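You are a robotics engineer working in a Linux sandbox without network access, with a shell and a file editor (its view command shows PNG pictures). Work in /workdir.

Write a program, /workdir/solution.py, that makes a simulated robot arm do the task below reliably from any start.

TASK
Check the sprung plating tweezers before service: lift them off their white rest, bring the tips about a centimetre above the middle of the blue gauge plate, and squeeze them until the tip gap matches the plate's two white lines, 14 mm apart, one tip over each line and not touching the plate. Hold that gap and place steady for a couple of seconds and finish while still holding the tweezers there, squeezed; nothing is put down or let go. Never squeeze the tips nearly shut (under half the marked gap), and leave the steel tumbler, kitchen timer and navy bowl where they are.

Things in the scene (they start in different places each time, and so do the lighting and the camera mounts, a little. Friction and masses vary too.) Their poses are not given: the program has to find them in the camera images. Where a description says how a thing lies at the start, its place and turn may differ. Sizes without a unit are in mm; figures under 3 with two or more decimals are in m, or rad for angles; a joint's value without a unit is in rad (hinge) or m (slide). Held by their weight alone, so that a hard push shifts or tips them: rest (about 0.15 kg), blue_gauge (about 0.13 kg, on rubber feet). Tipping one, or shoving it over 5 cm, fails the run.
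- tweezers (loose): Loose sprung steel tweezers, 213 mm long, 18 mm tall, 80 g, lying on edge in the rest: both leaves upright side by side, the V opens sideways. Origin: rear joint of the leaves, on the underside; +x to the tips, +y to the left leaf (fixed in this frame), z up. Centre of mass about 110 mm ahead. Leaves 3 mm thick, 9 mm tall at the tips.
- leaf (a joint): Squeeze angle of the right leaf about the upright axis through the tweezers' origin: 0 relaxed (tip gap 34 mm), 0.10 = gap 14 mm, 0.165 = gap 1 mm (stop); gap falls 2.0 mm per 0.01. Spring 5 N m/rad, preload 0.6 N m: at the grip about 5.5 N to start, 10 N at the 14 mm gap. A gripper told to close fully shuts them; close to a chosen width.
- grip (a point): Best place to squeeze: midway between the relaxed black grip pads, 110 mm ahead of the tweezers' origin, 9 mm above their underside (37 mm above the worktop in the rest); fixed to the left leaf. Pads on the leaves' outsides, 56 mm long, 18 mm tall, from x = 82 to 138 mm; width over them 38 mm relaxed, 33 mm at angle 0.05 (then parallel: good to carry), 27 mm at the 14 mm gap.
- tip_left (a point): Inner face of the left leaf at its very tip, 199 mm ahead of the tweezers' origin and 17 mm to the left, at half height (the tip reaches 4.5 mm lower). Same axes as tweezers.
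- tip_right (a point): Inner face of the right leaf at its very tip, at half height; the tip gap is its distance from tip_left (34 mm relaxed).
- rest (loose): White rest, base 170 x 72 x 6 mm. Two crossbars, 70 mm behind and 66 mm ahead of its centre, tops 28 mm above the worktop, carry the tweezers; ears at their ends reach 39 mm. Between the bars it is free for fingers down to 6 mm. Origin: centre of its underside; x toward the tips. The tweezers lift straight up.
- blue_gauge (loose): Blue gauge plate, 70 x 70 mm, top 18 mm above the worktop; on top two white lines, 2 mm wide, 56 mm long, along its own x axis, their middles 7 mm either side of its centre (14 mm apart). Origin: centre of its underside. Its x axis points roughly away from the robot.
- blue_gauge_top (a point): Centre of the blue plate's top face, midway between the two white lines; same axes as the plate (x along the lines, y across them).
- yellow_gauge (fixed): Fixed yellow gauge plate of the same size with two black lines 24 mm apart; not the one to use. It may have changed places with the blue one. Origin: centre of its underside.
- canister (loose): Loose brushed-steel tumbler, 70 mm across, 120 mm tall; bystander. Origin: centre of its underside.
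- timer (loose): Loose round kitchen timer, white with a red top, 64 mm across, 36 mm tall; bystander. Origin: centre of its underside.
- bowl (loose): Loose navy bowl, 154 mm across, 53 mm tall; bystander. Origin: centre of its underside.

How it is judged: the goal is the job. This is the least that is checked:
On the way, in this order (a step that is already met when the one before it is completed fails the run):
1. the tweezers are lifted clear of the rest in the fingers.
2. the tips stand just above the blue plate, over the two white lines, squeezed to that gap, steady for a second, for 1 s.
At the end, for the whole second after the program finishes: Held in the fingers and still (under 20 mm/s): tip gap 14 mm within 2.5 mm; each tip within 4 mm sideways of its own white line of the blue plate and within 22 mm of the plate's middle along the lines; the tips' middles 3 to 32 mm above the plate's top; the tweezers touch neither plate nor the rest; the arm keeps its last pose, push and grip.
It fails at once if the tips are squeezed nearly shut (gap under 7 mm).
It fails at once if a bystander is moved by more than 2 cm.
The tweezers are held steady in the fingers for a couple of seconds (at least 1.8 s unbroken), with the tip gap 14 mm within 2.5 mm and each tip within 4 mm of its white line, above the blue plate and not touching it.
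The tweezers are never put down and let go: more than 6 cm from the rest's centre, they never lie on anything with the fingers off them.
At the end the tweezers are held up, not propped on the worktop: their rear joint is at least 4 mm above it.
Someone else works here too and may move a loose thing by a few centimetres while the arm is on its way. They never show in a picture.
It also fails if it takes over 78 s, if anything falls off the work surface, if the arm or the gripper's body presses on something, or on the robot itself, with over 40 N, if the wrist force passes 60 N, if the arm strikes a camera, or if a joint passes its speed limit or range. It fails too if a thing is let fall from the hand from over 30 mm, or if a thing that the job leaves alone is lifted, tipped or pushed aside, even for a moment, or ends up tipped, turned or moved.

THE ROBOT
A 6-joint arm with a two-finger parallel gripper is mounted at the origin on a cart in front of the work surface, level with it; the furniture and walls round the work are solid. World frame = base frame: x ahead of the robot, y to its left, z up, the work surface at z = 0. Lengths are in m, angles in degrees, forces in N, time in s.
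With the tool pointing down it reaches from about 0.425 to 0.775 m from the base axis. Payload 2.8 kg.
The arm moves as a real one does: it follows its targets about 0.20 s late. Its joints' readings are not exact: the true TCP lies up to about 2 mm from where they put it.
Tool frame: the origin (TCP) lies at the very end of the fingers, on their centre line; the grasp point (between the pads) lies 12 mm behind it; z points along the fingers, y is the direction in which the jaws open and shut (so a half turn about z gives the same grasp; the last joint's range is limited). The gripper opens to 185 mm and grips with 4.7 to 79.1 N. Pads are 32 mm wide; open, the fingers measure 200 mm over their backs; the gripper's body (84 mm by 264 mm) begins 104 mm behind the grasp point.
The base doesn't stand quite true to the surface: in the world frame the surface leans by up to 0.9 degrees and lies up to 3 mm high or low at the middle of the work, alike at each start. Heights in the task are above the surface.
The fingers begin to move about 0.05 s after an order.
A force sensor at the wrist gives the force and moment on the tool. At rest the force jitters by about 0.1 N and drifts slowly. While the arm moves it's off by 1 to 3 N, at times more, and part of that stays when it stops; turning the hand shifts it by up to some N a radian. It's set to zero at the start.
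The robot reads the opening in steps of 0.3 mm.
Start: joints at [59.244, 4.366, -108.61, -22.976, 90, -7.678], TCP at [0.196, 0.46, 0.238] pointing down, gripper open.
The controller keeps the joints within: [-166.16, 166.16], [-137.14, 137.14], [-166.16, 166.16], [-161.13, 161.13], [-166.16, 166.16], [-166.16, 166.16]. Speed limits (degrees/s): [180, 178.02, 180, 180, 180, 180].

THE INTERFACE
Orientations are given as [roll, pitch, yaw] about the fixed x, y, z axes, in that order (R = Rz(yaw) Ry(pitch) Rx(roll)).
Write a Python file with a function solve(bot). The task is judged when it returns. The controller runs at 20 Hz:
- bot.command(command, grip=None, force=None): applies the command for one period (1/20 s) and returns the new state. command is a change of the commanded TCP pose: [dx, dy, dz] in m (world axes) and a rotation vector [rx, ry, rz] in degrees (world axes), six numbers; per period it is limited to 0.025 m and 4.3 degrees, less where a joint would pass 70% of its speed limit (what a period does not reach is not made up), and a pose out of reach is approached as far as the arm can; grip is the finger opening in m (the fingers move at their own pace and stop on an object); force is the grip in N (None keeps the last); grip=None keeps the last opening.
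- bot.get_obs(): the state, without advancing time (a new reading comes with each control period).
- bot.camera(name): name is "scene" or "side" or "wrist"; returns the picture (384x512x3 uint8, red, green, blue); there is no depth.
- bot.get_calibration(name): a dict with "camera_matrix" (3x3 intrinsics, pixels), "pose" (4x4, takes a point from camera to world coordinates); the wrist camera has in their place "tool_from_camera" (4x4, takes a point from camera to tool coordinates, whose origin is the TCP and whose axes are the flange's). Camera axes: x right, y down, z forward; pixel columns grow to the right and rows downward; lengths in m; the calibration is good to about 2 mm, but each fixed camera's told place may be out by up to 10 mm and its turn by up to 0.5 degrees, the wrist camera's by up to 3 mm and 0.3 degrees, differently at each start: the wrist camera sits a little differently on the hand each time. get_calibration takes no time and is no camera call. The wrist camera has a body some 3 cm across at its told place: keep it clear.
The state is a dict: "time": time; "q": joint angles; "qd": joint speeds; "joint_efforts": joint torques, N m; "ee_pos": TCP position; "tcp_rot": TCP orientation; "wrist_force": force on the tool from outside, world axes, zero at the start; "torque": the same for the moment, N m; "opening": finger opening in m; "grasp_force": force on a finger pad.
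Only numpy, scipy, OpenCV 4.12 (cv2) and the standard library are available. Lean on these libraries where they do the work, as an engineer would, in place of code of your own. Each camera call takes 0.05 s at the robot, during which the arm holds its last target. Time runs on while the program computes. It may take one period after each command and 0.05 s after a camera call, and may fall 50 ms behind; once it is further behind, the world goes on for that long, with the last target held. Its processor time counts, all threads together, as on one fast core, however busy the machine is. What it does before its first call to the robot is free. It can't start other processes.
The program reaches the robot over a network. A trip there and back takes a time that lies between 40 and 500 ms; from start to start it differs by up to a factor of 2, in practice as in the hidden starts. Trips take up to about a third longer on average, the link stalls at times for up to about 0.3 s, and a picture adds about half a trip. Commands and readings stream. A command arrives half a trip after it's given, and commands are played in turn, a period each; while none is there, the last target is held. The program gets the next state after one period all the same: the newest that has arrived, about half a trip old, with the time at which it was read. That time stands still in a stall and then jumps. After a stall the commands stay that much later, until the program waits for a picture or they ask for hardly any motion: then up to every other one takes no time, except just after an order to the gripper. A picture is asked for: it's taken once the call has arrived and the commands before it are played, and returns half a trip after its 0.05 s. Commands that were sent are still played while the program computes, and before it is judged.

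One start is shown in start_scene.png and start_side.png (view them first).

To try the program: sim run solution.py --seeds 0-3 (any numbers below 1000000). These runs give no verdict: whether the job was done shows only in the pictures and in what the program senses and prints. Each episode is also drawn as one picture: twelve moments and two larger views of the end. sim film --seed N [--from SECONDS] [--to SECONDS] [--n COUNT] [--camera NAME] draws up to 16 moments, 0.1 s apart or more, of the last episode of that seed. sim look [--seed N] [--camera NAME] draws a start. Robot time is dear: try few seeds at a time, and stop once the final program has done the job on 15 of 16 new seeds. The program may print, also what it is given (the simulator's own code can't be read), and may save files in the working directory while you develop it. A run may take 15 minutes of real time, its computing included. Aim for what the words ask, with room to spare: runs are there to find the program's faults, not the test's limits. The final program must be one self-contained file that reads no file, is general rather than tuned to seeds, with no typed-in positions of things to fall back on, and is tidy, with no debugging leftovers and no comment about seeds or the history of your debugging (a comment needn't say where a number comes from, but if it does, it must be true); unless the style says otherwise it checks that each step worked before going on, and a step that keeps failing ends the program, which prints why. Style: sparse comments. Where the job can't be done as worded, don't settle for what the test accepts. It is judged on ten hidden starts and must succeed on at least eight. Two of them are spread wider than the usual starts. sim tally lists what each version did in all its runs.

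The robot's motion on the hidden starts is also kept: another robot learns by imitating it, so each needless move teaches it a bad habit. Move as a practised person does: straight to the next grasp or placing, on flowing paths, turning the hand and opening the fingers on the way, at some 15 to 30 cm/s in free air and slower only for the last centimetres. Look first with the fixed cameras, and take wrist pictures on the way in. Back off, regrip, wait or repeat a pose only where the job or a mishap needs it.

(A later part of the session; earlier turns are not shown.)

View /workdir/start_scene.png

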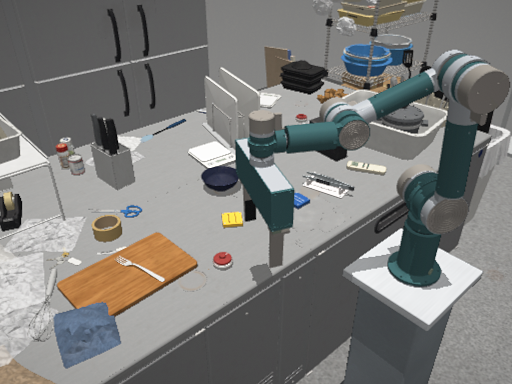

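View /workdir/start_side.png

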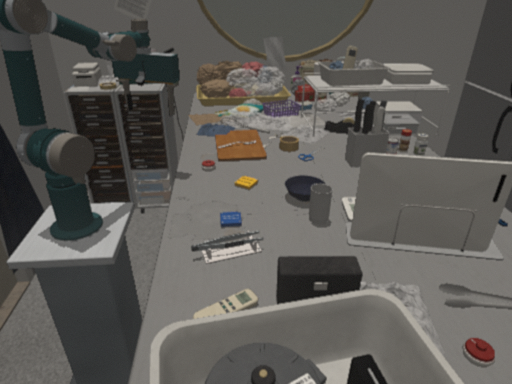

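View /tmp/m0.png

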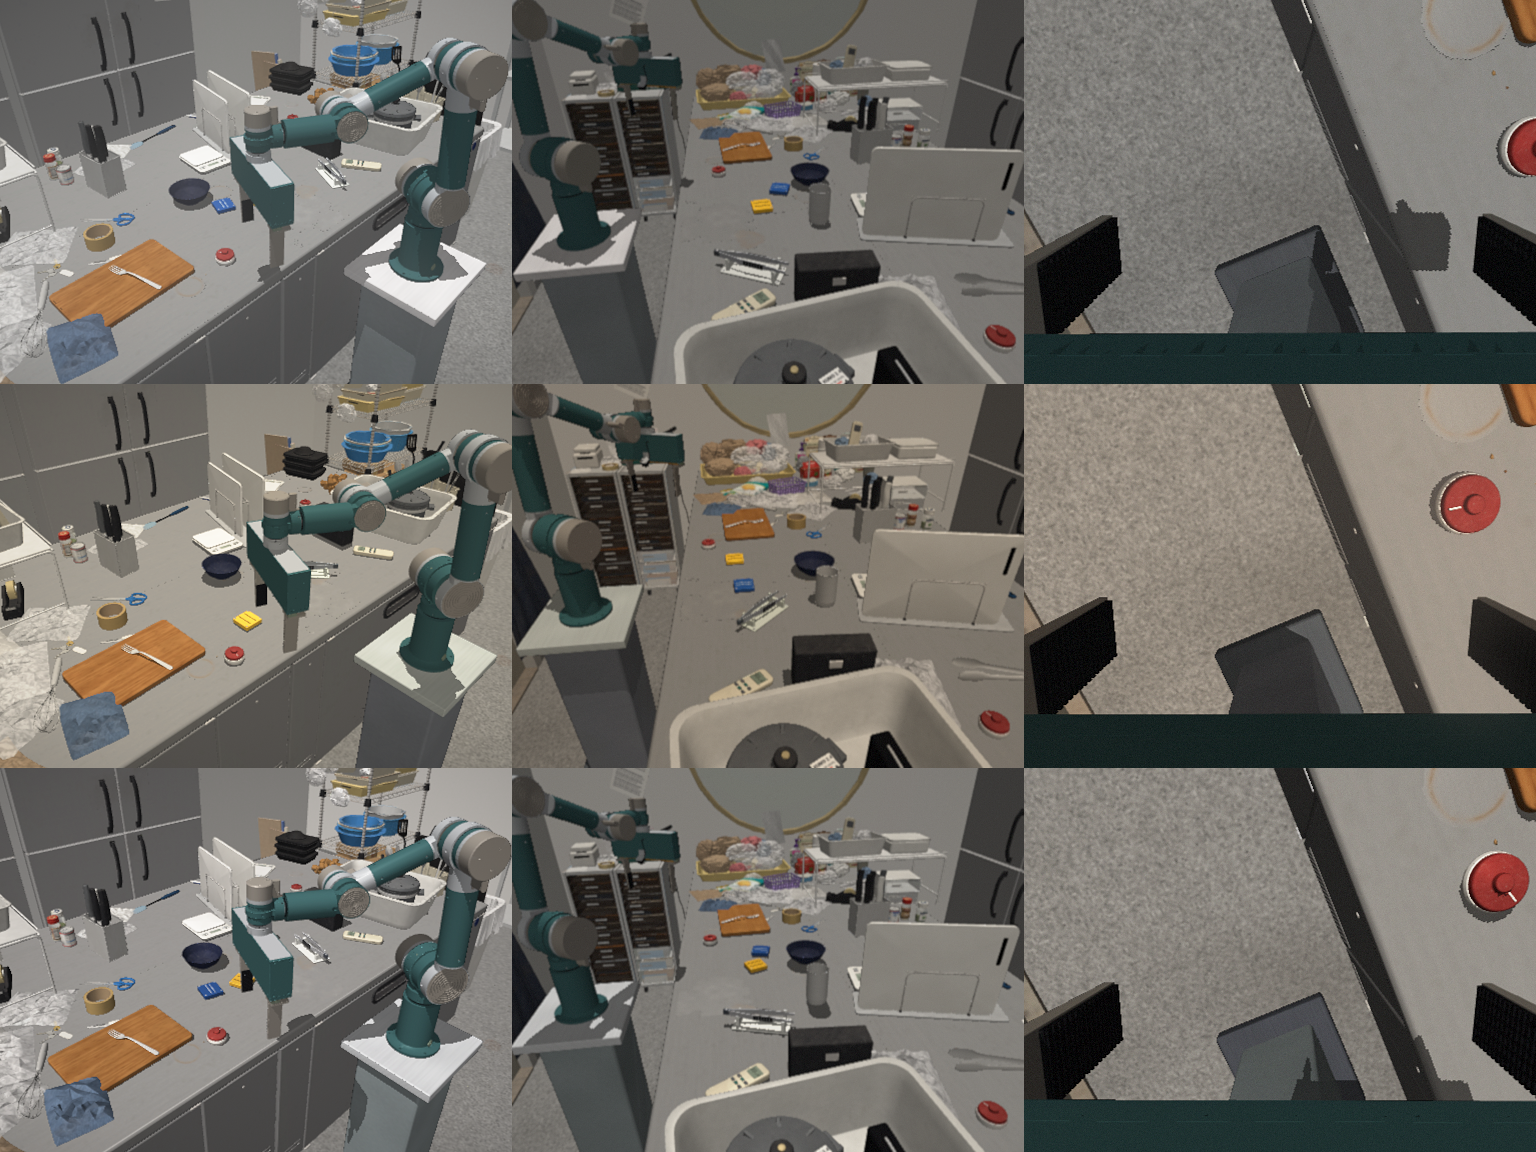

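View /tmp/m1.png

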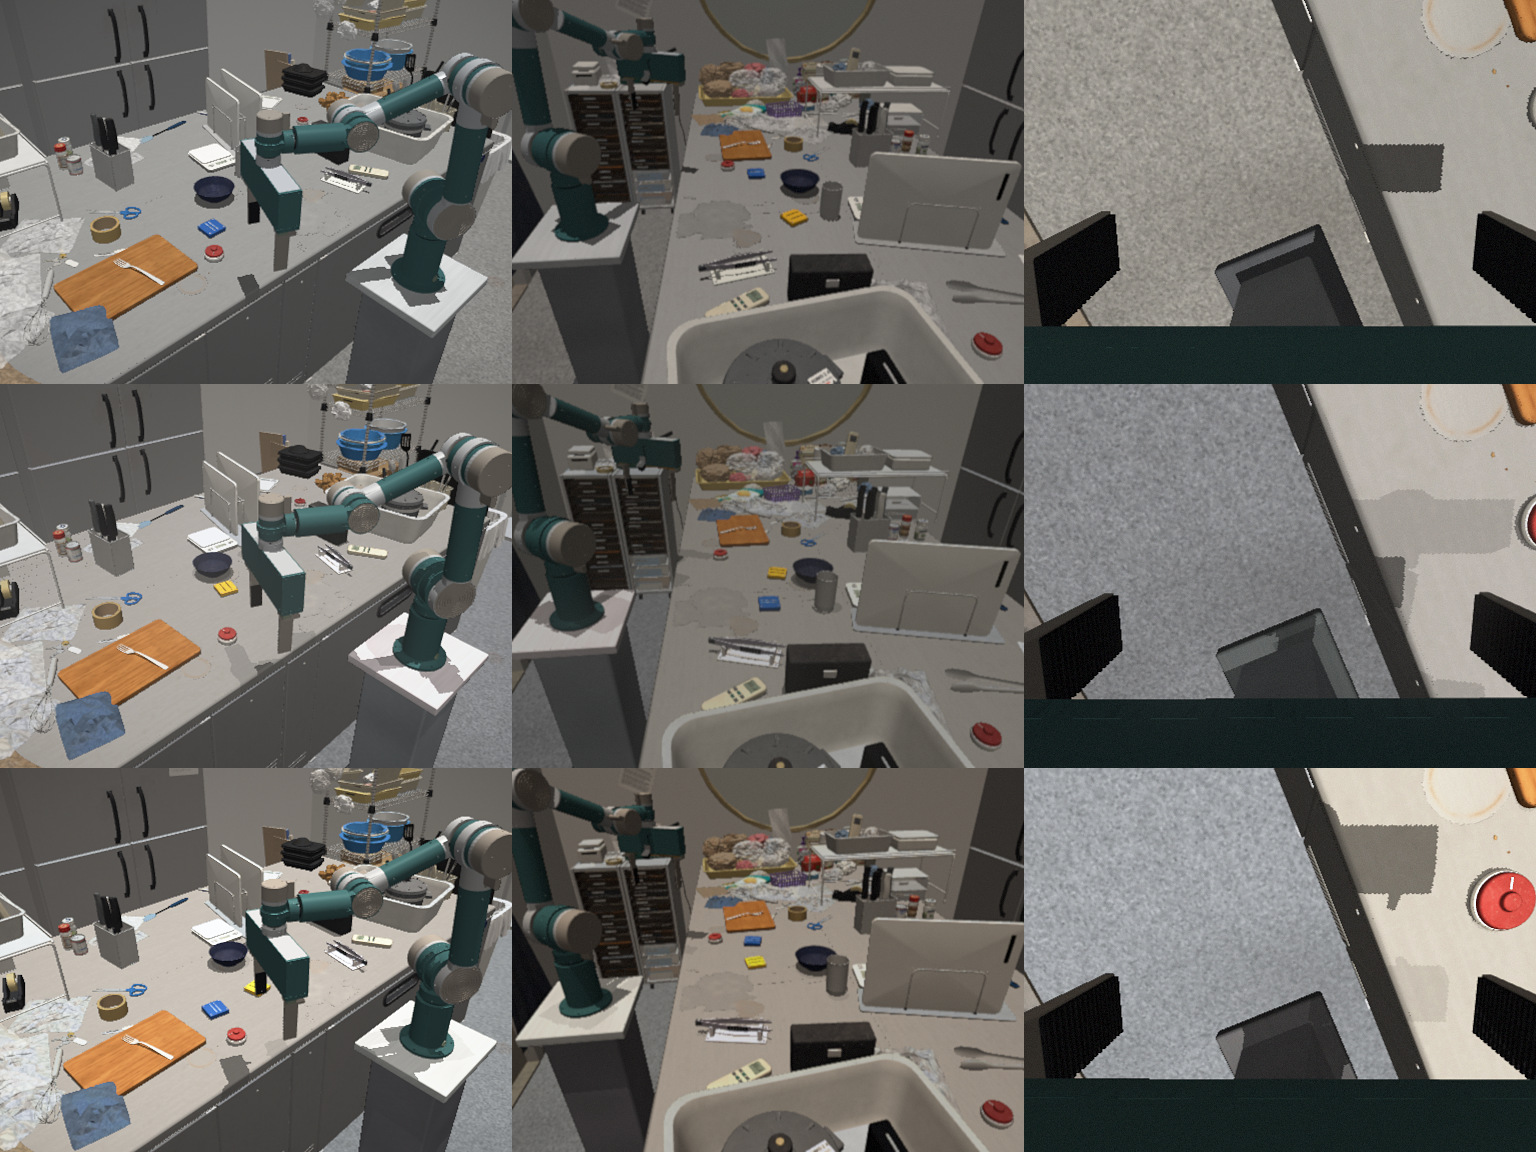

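```bash
cd /workdir; mkdir -p dev data; cat > dev/probe0.py <<'E'
import numpy as np, pickle, time, os
def solve(bot):
    np.set_printoptions(precision=4,suppress=True)
    d={'obs':bot.get_obs()}
    print(d['obs'])
    for c in ('scene','side','wrist'):
        d[c]=(bot.camera(c),bot.get_calibration(c))
        print(c,d[c][1],bot.get_obs()['time'])
    pickle.dump(d,open('/workdir/data/p0_%d.pkl'%int(d['side'][0].sum()),'wb'))
E
time sim run dev/probe0.py --seeds 0; ls data pics
```

```text
seed 0: ran (2.65 s)
  peaks (forces smoothed over 0.04 s; joint_speed as a share of its limit): {'wrist_N': 0.15, 'joint_speed': 0.0}
  printed:
    {'time': 0.0, 'q': array([  59.2424,    4.3968, -108.6565,  -22.9452,   90.    ,   -7.6805]), 'qd': array([ 0.1031, -0.0421, -0.1884, -0.1038, -0.1585,  0.0149]), 'joint_efforts': array([  0.168 , -27.6103,  23.7713,  -5.4341,   0.0036,   0.0142]), 'ee_pos': array([0.1957, 0.4596, 0.2377]), 'tcp_rot': array([-179.9855,    0.1071,   66.923 ]), 'wrist_force': array([0., 0., 0.]), 'torque': array([-0.0001, -0.0008,  0.0005]), 'grasp_force': 0.0, 'opening': 0.184704}
    scene {'camera_matrix': array([[460.8223,   0.    , 259.84  ],
           [  0.    , 460.8223, 189.2197],
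           [  0.    ,   0.    ,   1.    ]]), 'pose': array([[-0.7031, -0.3565,  0.6152, -0.4613],
           [-0.7106,  0.3827, -0.5903,  1.0755],
           [-0.025 , -0.8523, -0.5225,  0.9343],
           [ 0.    ,  0.    ,  0.    ,  1.    ]])} 0.3333
    side {'camera_matrix': array([[374.9856,   0.    , 256.3604],
           [  0.    , 374.9856, 193.2017],
           [  0.    ,   0.    ,   1.    ]]), 'pose': array([[ 0.9905, -0.0805,  0.1111,  0.4571],
           [-0.1361, -0.4741,  0.8699, -1.0564],
           [-0.0173, -0.8768, -0.4806,  0.6857],
           [ 0.    ,  0.    ,  0.    ,  1.    ]])} 0.75
    wrist {'camera_matrix': array([[419.5643,   0.    , 263.0858],
           [  0.    , 419.5643, 196.7257],
           [  0.    ,   0.    ,   1.    ]]), 'tool_from_camera': array([[ 0.0004, -0.9785, -0.2062,  0.0681],
           [ 1.    ,  0.0005, -0.0001, -0.0048],
           [ 0.0002, -0.2062,  0.9785, -0.2083],
           [ 0.    ,  0.    ,  0.    ,  1.    ]])} 1.2167
1 run
data:
p0_55716643.pkl

pics:
look_1.png
look_10.png
look_11.png
look_12.png
look_13.png
look_14.png
look_15.png
look_16.png
look_17.png
look_18.png
look_2.png
look_3.png
look_4.png
look_5.png
look_6.png
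look_7.png
look_8.png
look_9.png

real	0m2.835s
user	0m0.021s
sys	0m0.004s
```

```bash
cd /workdir; cat > dev/rect.py <<'E'
import cv2,numpy as np,pickle,glob
d=pickle.load(open(glob.glob('data/p0_*')[0],'rb'))
def top(img,cal,z):
    xs=np.arange(0.3,1.0,0.0012); ys=np.arange(0.55,-0.55,-0.0012)
    X,Y=np.meshgrid(xs,ys); P=np.stack([X,Y,0*X+z],-1)
    T=np.linalg.inv(cal['pose']); c=(P@T[:3,:3].T+T[:3,3])@cal['camera_matrix'].T
    o=cv2.remap(img,(c[...,0]/c[...,2]).astype('f'),(c[...,1]/c[...,2]).astype('f'),cv2.INTER_CUBIC)[...,::-1].copy()
    for x in np.arange(.3,1,.1):
        for y in np.arange(-.5,.55,.1):
            p=(int((x-.3)/.0012),int((.55-y)/.0012)); cv2.circle(o,p,2,(0,255,0),-1); cv2.putText(o,'%.1f,%.1f'%(x,y),p,0,.3,(0,255,0))
    return o
cv2.imwrite('/tmp/a.png',np.hstack([top(*d['side'],.006),top(*d['scene'],.006)]))
E
python3 dev/rect.py; mkdir -p looks; time (for s in $(seq 100 159); do for c in side scene; do p=$(sim look --seed $s --camera $c | cut -d' ' -f2); mv $p looks/${c}_$s.png; done; done); sim tally
```

View /tmp/a.png

```text
version 1, dev/probe0.py: 1 runs, on seeds 0; peak wrist force 0 N, highest fall 0 mm, largest shift of a thing to be left alone 0 mm
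The program as it stands hasn't run.

real	2m31.396s
user	0m2.673s
sys	0m0.676s
```

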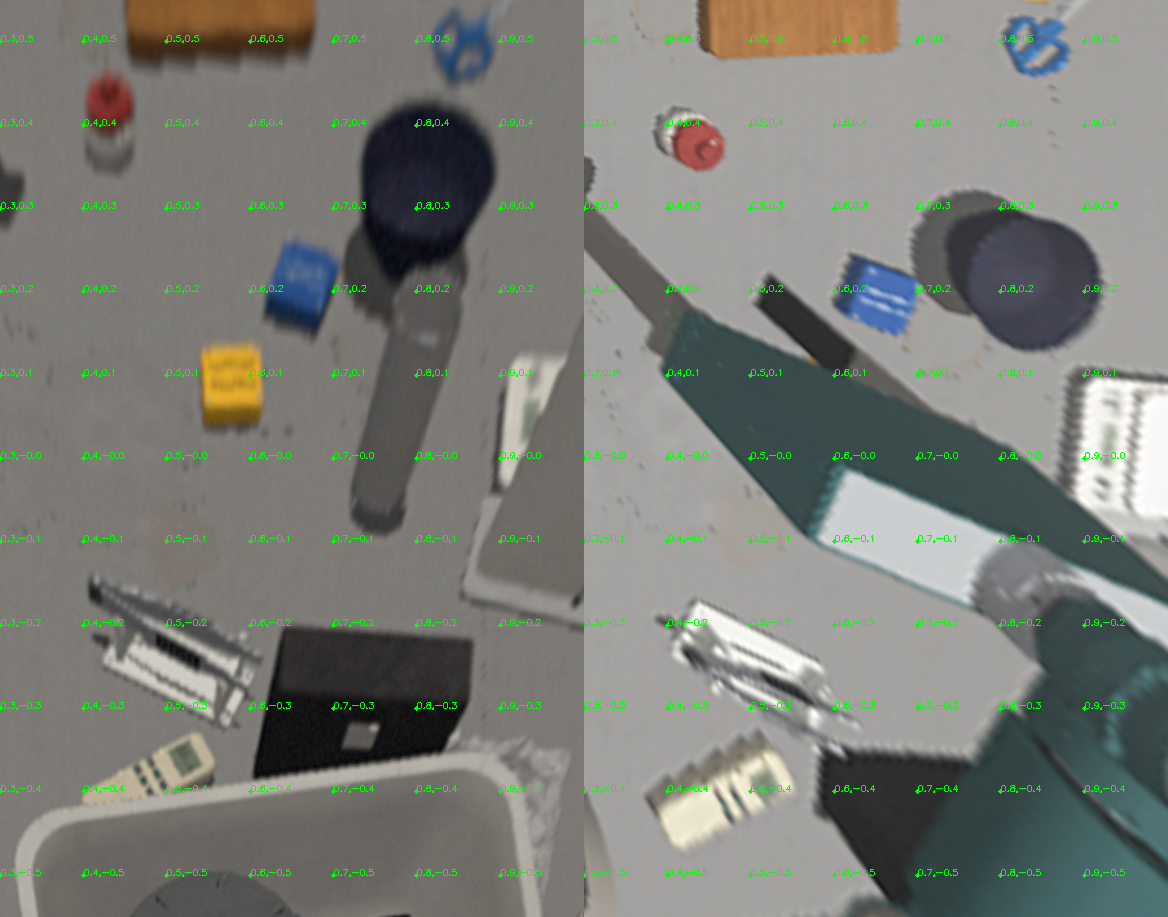

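```bash
cd /workdir; cat > dev/reg.py <<'E'
# approximate calibrations for 'sim look' pictures, from static worktop features
import cv2,numpy as np,pickle,glob
from scipy.optimize import least_squares
from scipy.spatial.transform import Rotation as R
d=pickle.load(open(glob.glob('data/p0_*')[0],'rb'))
sift=cv2.SIFT_create(contrastThreshold=0.01); out={}
def feat(im):
    g=cv2.cvtColor(im,cv2.COLOR_RGB2GRAY); return sift.detectAndCompute(g,None)
for c in ('side','scene'):
    ref,cal=d[c]; K=cal['camera_matrix']; T=cal['pose']; k0,d0=feat(ref)
    for f in sorted(glob.glob(f'looks/{c}_*.png')):
        s=int(f.split('_')[1][:-4]); im=cv2.imread(f)[...,::-1].copy(); k1,d1=feat(im)
        m=[a for a,b in cv2.BFMatcher().knnMatch(d0,d1,2) if a.distance<.75*b.distance]
        p0=np.array([k0[a.queryIdx].pt for a in m]); p1=np.array([k1[a.trainIdx].pt for a in m])
        r=np.c_[p0,np.ones(len(p0))]@np.linalg.inv(K).T@T[:3,:3].T
        t=(.02-T[2,3])/r[:,2]; P=T[:3,3]+r*t[:,None]
        ok=(t>0)&(P[:,0]>.33)&(P[:,0]<1.3)&(abs(P[:,1])<1.1)&(np.linalg.norm(p0-p1,axis=1)<50)
        P,p1=P[ok],p1[ok]
        def mk(x):
            T2=T.copy(); T2[:3,:3]=R.from_rotvec(x[:3]).as_matrix()@T[:3,:3]; T2[:3,3]+=x[3:6]; return T2
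        def res(x):
            T2=mk(x); q=(P-T2[:3,3])@T2[:3,:3]@K.T; return np.r_[(q[:,:2]/q[:,2:]-p1).ravel(),x[3:6]*20]
        x=least_squares(res,np.zeros(6),loss='soft_l1').x; x=least_squares(res,x,loss='cauchy').x
        out.setdefault(s,{})[c]=(im,{'camera_matrix':K,'pose':mk(x)})
pickle.dump(out,open('data/looks.pkl','wb'))
def top(img,cal,z):
    xs=np.arange(0.3,.9,0.004); ys=np.arange(0.55,-0.5,-0.004)
    X,Y=np.meshgrid(xs,ys); P=np.stack([X,Y,0*X+z],-1)
    T=np.linalg.inv(cal['pose']); c=(P@T[:3,:3].T+T[:3,3])@cal['camera_matrix'].T
    return cv2.remap(img,(c[...,0]/c[...,2]).astype('f'),(c[...,1]/c[...,2]).astype('f'),cv2.INTER_CUBIC)[...,::-1].copy()
t=[top(*out[s]['side'],.006) for s in sorted(out)][:60]
cv2.imwrite('/tmp/a.png',np.vstack([np.hstack(t[i:i+12]) for i in range(0,60,12)]))
E
python3 dev/reg.py
cat > dev/probe1.py <<'E'
import numpy as np, pickle
from scipy.spatial.transform import Rotation as R
def solve(bot):
    np.set_printoptions(precision=4,suppress=True)
    o=bot.get_obs(); S={'p':o['ee_pos'].copy(),'r':R.from_euler('xyz',o['tcp_rot'],degrees=True)}; log=[]; pics=[]
    def go(p,yaw,T,grip=None,pitch=0,roll=180):
        r=R.from_euler('xyz',[roll,pitch,yaw],degrees=True); dv=(r*S['r'].inv()).as_rotvec(degrees=True); dp=np.array(p)-S['p']
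        u=np.linspace(0,1,int(T*20)+1); s=np.diff(u**3*(10-15*u+6*u*u))
        for k in s: log.append(bot.command(np.r_[dp*k,dv*k],grip=grip))
        S['p']=np.array(p);S['r']=r
    def pic(wait=10):
        for i in range(wait): log.append(bot.command(np.zeros(6)))
        a=bot.get_obs(); im=bot.camera('wrist'); o=bot.get_obs(); pics.append((im,o)); print(a['time'],o['time'],o['ee_pos'],S['p'],o['tcp_rot'],o['q'])
    go([.56,.22,.10],-18,2,.1); pic()
    go([.50,-.255,.14],-30,2.5); pic(0); pic()
    go([.50,-.255,.07],-30,.8); pic(0); pic()
    go([.50,-.255,.10],-30,.5)
    go([.52,-.21,.10],60,1.8,pitch=25); pic()
    pickle.dump((pics,log,bot.get_calibration('wrist')),open('/workdir/data/p1.pkl','wb'))
E
sim run dev/probe1.py --seeds 0; python3 -c "
import pickle,cv2,numpy as np
p,l,c=pickle.load(open('data/p1.pkl','rb'))
t=[cv2.resize(p[i][0][...,::-1],None,fx=1.8,fy=1.8,interpolation=cv2.INTER_CUBIC) for i in (0,2,4,5)]
cv2.imwrite('/tmp/b.png',np.vstack([np.hstack(t[:2]),np.hstack(t[2:])]))"
```

View /tmp/a.png

View /tmp/b.png

```text
seed 0: ran (13.75 s)
  peaks (forces smoothed over 0.04 s; joint_speed as a share of its limit): {'wrist_N': 1.47, 'joint_speed': 0.36}
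  printed:
    2.375 2.85 [0.5601 0.2205 0.1008] [0.56 0.22 0.1 ] [179.9882  -0.1072 -17.9885] [  15.1485   31.1217 -103.5173  -44.7223   89.9315   33.137 ]
    5.3167 5.825 [ 0.5002 -0.2539  0.1407] [ 0.5   -0.255  0.14 ] [179.9237  -0.1165 -29.9629] [ -33.7184   21.6755 -109.2697  -41.0664   89.9315   -3.7556]
    6.3167 6.8 [ 0.5002 -0.2546  0.1408] [ 0.5   -0.255  0.14 ] [179.9855  -0.1086 -30.0043] [ -33.8081   21.7191 -109.1754  -41.0038   89.9927   -3.8038]
    7.6167 8.0833 [ 0.5005 -0.2548  0.0723] [ 0.5   -0.255  0.07 ] [179.9855  -0.0712 -30.0019] [ -33.8065   30.3524 -114.1636  -54.588    89.9902   -3.8046]
    8.575 9.025 [ 0.5002 -0.2546  0.0708] [ 0.5   -0.255  0.07 ] [179.9847  -0.1053 -30.0055] [ -33.8094   30.5329 -114.3698  -55.0088   89.9918   -3.804 ]
    11.8333 12.3167 [ 0.5203 -0.2096  0.1009] [ 0.52 -0.21  0.1 ] [179.3061  24.2354  56.8572] [ -17.3876   30.1655 -105.7378  -39.6572   66.5266  -73.0949]
seed 0 drawn, picture: /workdir/pics/film_2_0.png
1 run
```

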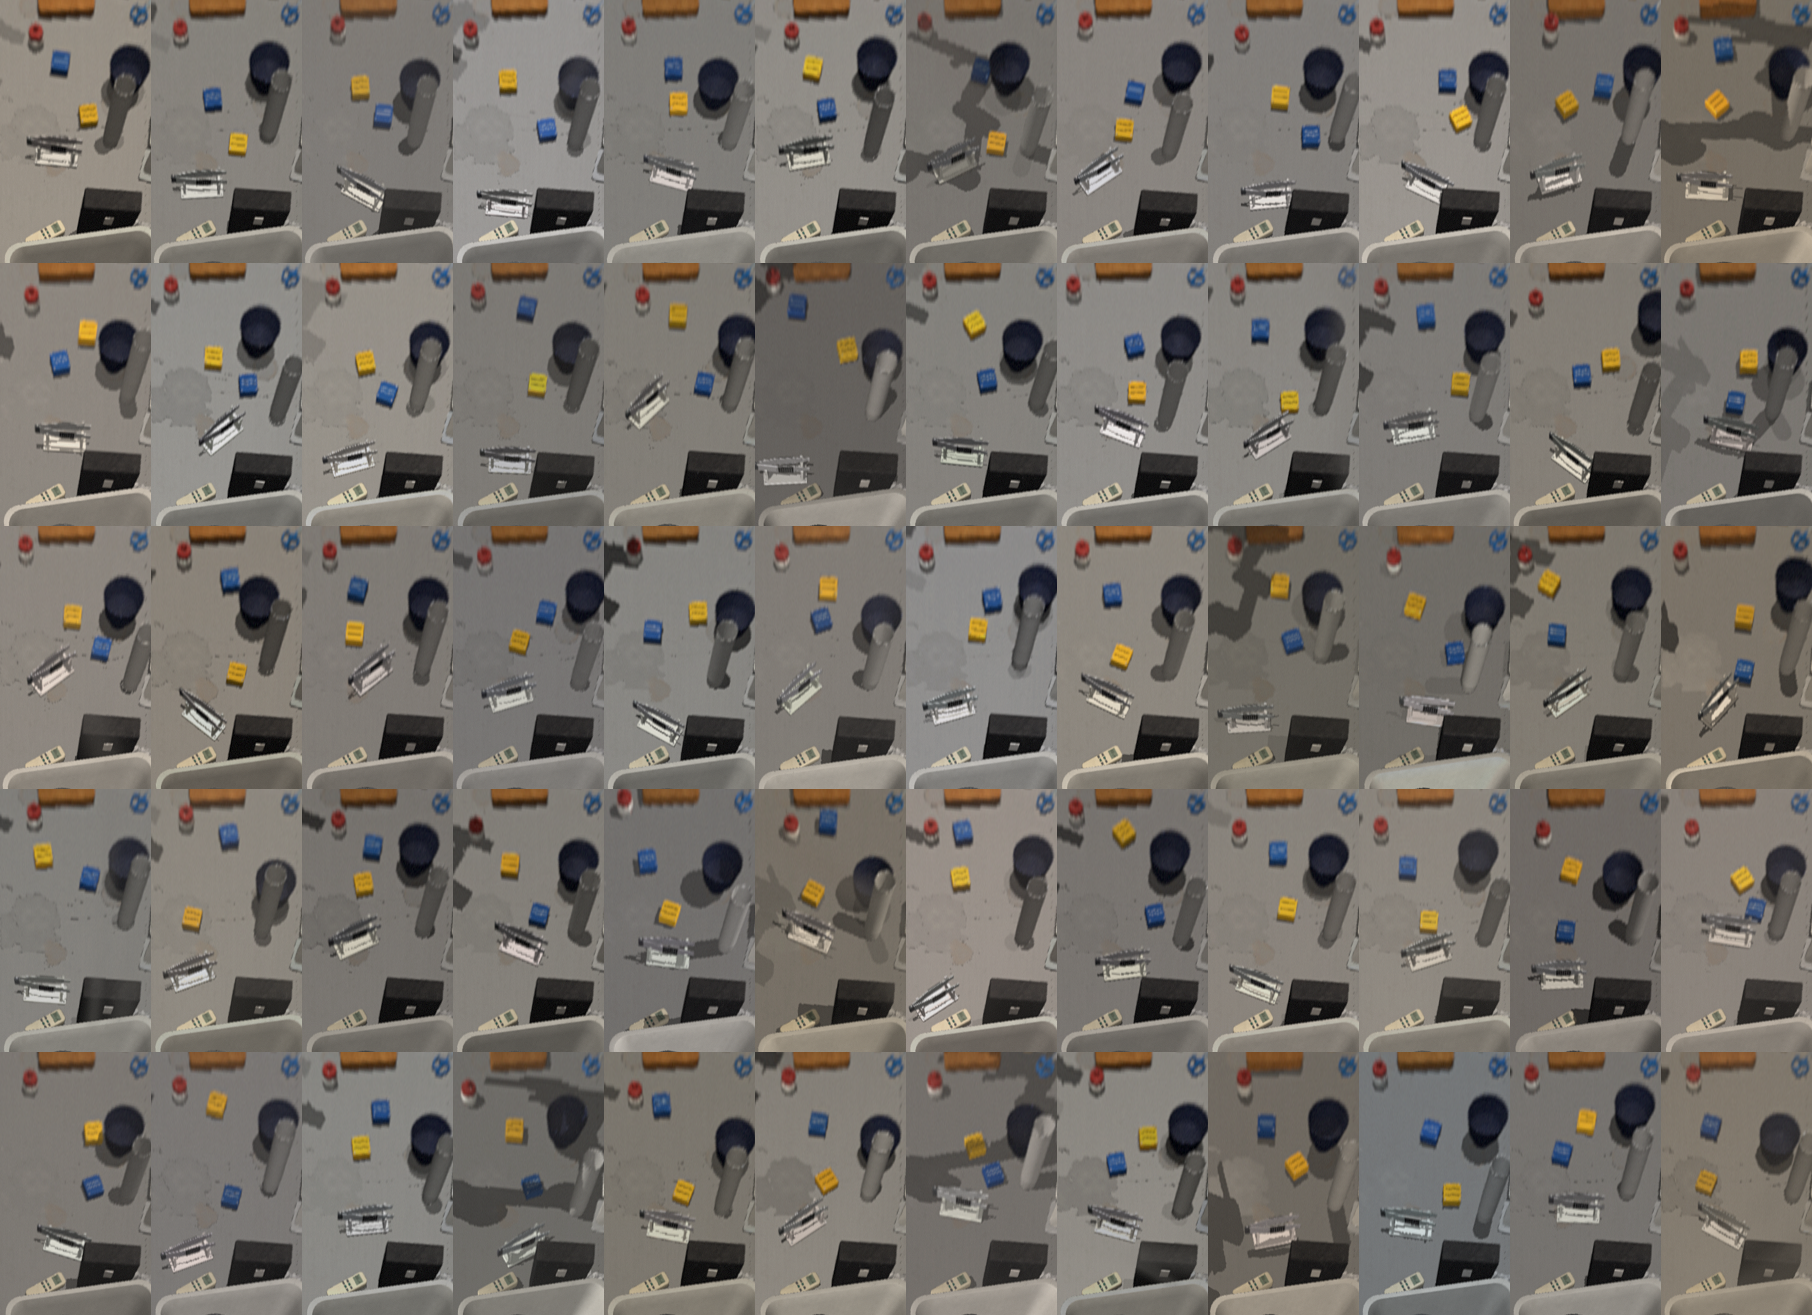

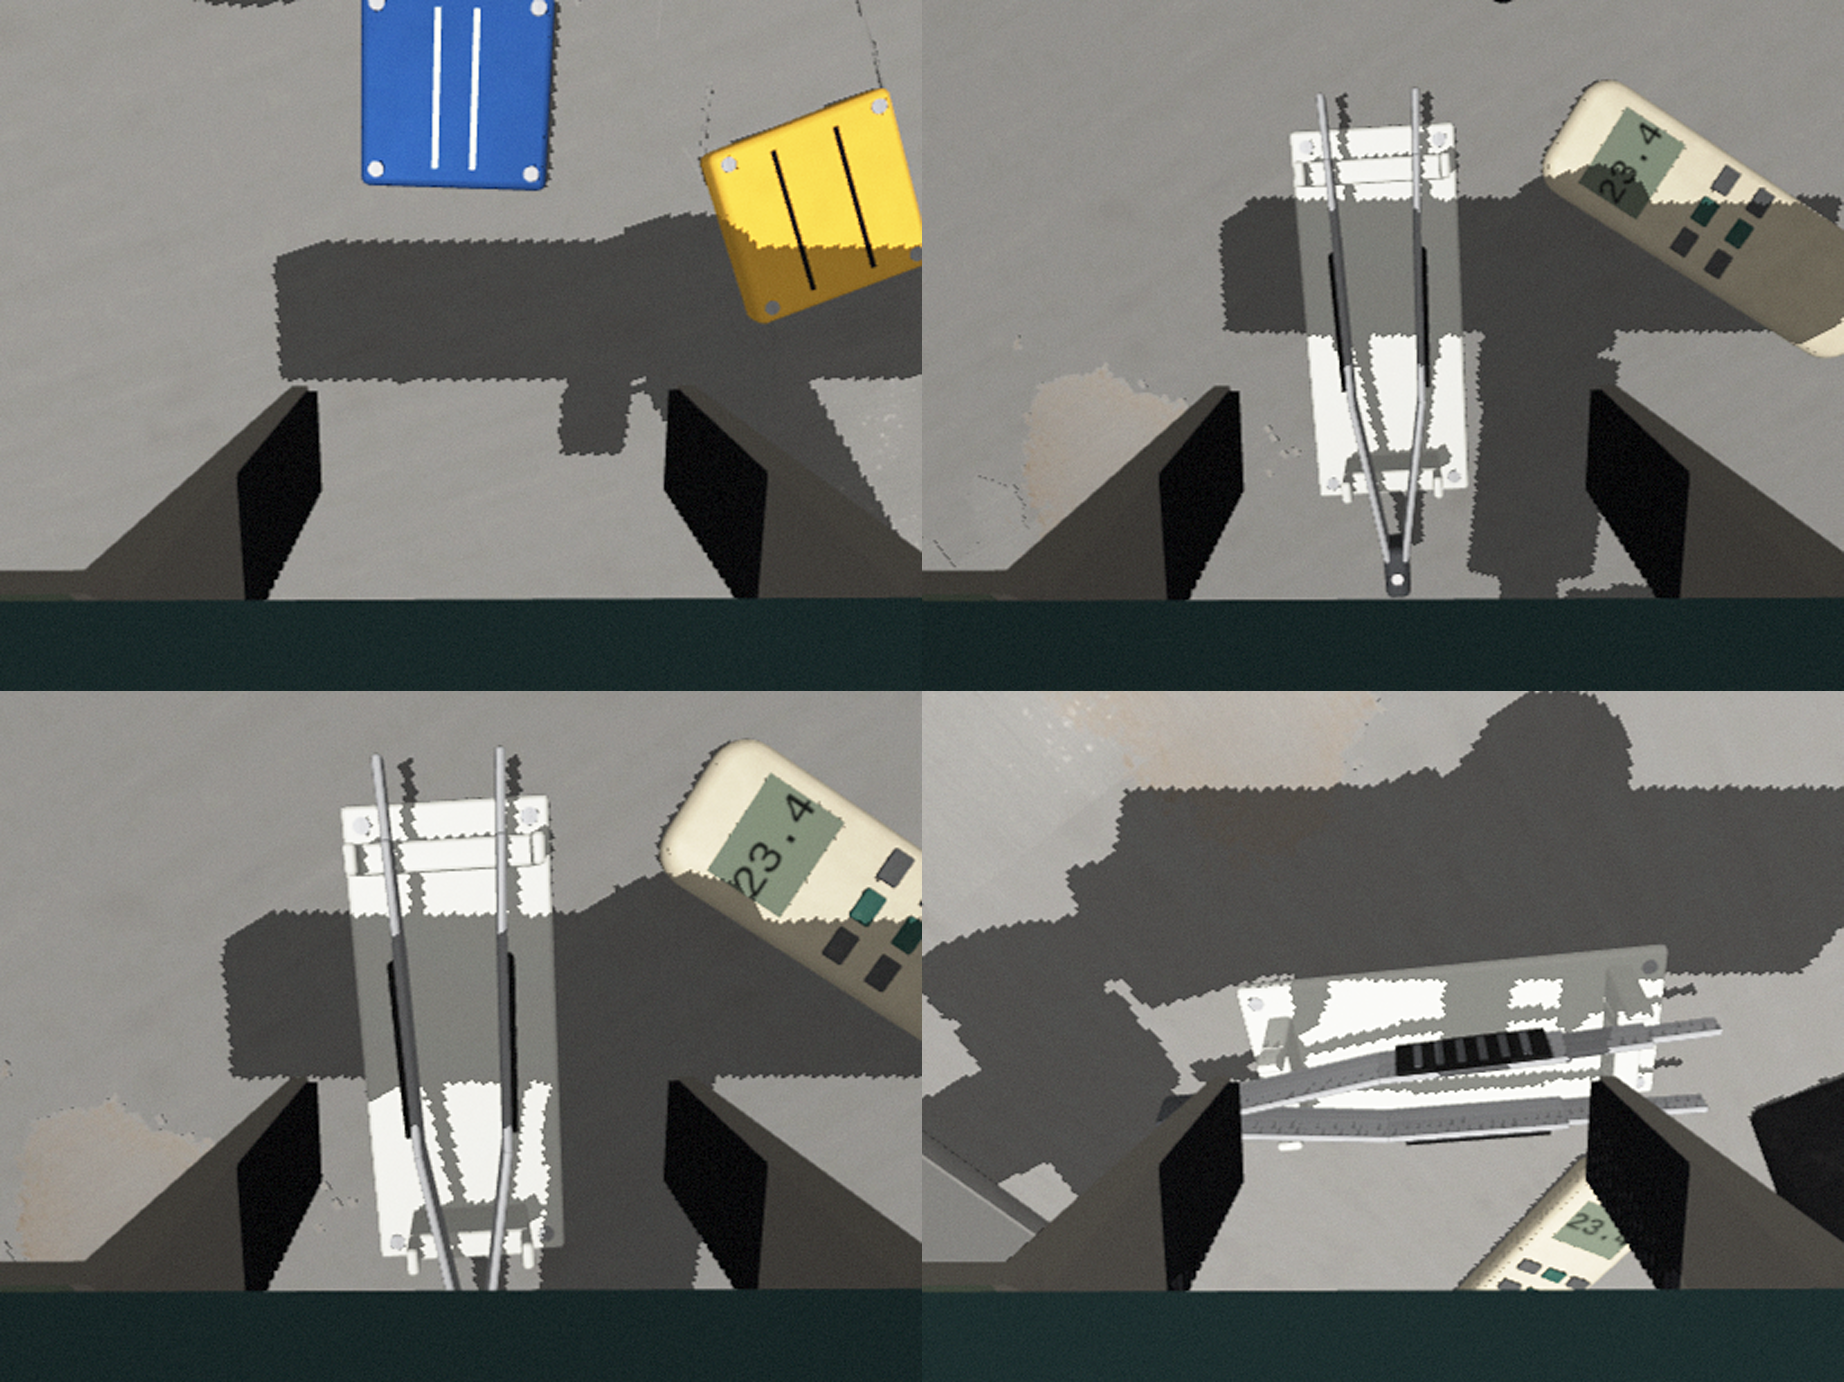

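```bash
cd /workdir; cat > dev/m1.py <<'E'
import pickle,cv2,numpy as np
from scipy.spatial.transform import Rotation as R
p,l,c=pickle.load(open('data/p1.pkl','rb'))
def cam(o):
    T=np.eye(4);T[:3,:3]=R.from_euler('xyz',o['tcp_rot'],degrees=True).as_matrix();T[:3,3]=o['ee_pos'];return T@c['tool_from_camera']
def samp(i,P):
    T=cam(p[i][1]);q=(P-T[:3,3])@T[:3,:3]@c['camera_matrix'].T
    return cv2.remap(p[i][0],(q[...,0]/q[...,2]).astype('f'),(q[...,1]/q[...,2]).astype('f'),cv2.INTER_CUBIC)[...,::-1].copy()
s=.00014;a=np.radians(-27.6)
X,Y=np.meshgrid(np.arange(-.14,.11,s),np.arange(.04,-.04,-s))
def W(X,Y,Z): return np.stack([.5+X*np.cos(a)-Y*np.sin(a),-.255+X*np.sin(a)+Y*np.cos(a),Z+0*X],-1)
out=[samp(2,W(X,Y,.046)),samp(4,W(X,Y,.046)),samp(5,W(X,0*Y-.018,Y+.03))]
for o in out:
    o[:]=(255*(o/255.)**.7).astype('u1')
    for x in range(-140,110,10):
        u=int((x/1000+.14)/s); cv2.line(o,(u,0),(u,15),(0,0,255)); cv2.putText(o,str(x),(u,28),0,.4,(0,0,255))
        for y in range(-30,40,10): cv2.circle(o,(u,int((.04-y/1000)/s)),1,(0,0,255),-1)
cv2.imwrite('/tmp/a.png',np.vstack(out))
for o in l[::4]: print(round(o['time'],2),o['ee_pos'].round(4),round(o['opening'],4),o['wrist_force'].round(1))
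E
python3 dev/m1.py
```

View /tmp/a.png

View /workdir/pics/film_2_0.png

```text
0.0 [0.1957 0.4596 0.2377] 0.1847 [0. 0. 0.]
0.12 [0.1957 0.4596 0.2377] 0.1847 [ 0.1  0.  -0. ]
0.27 [0.1957 0.4596 0.2377] 0.1769 [-0.  -0.1 -0. ]
0.51 [0.1993 0.4591 0.2387] 0.1332 [-0.4  0.6  0.4]
0.72 [0.2162 0.4482 0.2325] 0.1014 [-1.2 -0.3 -0. ]
0.9 [0.2461 0.429  0.2233] 0.1002 [-0.4 -0.4  0.4]
1.12 [0.3023 0.3931 0.2028] 0.1002 [0.9 0.2 0.2]
1.32 [0.3689 0.3496 0.1776] 0.1002 [ 2.5 -1.3  0.7]
1.52 [0.4313 0.3044 0.1493] 0.1002 [ 3.5 -2.5  0.1]
1.72 [0.4863 0.2678 0.1286] 0.1002 [ 5.3 -3.3 -0.4]
1.92 [0.5278 0.2396 0.1125] 0.1002 [ 5.8 -5.6  0.1]
2.1 [0.5493 0.2256 0.1044] 0.1002 [ 4.8 -6.   0.1]
2.32 [0.5583 0.2213 0.1016] 0.1002 [ 4.4 -5.5  0.1]
3.0 [0.5602 0.2205 0.1008] 0.1002 [ 4.4 -5.9 -0.1]
3.2 [0.5602 0.2204 0.1008] 0.1002 [ 4.4 -5.8 -0.1]
3.38 [0.5605 0.2201 0.1008] 0.1002 [ 4.1 -5.8 -0.2]
3.58 [0.5614 0.2144 0.1009] 0.1002 [ 4.6 -5.2 -0.1]
3.8 [0.5574 0.1926 0.1028] 0.1002 [ 4.7 -5.3  0.3]
4.0 [0.5528 0.1562 0.1063] 0.1002 [ 3.7 -4.8 -0.3]
4.19 [0.547  0.108  0.1104] 0.1002 [ 5.1 -6.3  0.1]
4.38 [0.54   0.0506 0.1153] 0.1002 [ 3.6 -4.8 -0. ]
4.59 [ 0.5324 -0.0227  0.1227] 0.1002 [ 5.1 -6.2 -0.3]
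4.79 [ 0.5213 -0.09    0.1265] 0.1002 [ 3.8 -6.9 -0.7]
5.0 [ 0.5122 -0.1535  0.1324] 0.1002 [ 4.8 -7.6  0.1]
5.2 [ 0.5061 -0.202   0.1381] 0.1002 [ 4.2 -8.1 -0.6]
5.88 [ 0.5002 -0.2541  0.1407] 0.1002 [ 4.2 -6.9  0.1]
6.05 [ 0.5002 -0.2545  0.1408] 0.1002 [ 4.1 -6.9  0. ]
6.27 [ 0.5002 -0.2545  0.1408] 0.1002 [ 4.2 -6.8 -0.1]
6.97 [ 0.5002 -0.2546  0.1407] 0.1002 [ 4.1 -6.7 -0.1]
7.16 [ 0.5002 -0.2546  0.1408] 0.1002 [ 4.2 -6.6  0. ]
7.37 [ 0.5008 -0.255   0.1392] 0.1002 [ 4.  -6.5  0.2]
7.57 [ 0.5021 -0.2559  0.1232] 0.1002 [ 4.3 -6.6  0.1]
8.23 [ 0.5007 -0.2549  0.0718] 0.1002 [ 4.2 -6.8  0.3]
8.43 [ 0.5005 -0.2547  0.0712] 0.1002 [ 4.  -7.   0.2]
9.1 [ 0.5002 -0.2546  0.0708] 0.1002 [ 4.1 -6.7  0.1]
9.3 [ 0.5002 -0.2546  0.0708] 0.1002 [ 4.2 -6.9  0.2]
9.45 [ 0.5003 -0.2546  0.0708] 0.1002 [ 4.2 -6.9  0.1]
9.7 [ 0.4971 -0.2525  0.0752] 0.1002 [ 3.8 -6.4 -1.4]
9.9 [ 0.5003 -0.2546  0.0948] 0.1002 [ 3.8 -6.6  0.6]
10.09 [ 0.5001 -0.2545  0.0998] 0.1002 [ 4.2 -6.7  0.2]
10.29 [ 0.4998 -0.2544  0.1005] 0.1002 [ 4. -7. -0.]
10.49 [ 0.5022 -0.2509  0.103 ] 0.1002 [ 4.3 -6.7 -0. ]
10.68 [ 0.5053 -0.2448  0.1035] 0.1002 [ 4.7 -5.3  0.5]
10.88 [ 0.5093 -0.2363  0.1035] 0.1002 [ 4.  -3.9 -0.6]
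11.09 [ 0.5137 -0.2268  0.1035] 0.1002 [ 3.3 -3.  -1.6]
11.3 [ 0.5187 -0.2191  0.1049] 0.1002 [ 1.9 -1.7 -1.1]
11.5 [ 0.521  -0.2139  0.1049] 0.1002 [ 1.  -0.8 -3. ]
11.69 [ 0.5218 -0.2118  0.1046] 0.1002 [ 0.6 -1.1 -1.4]
```

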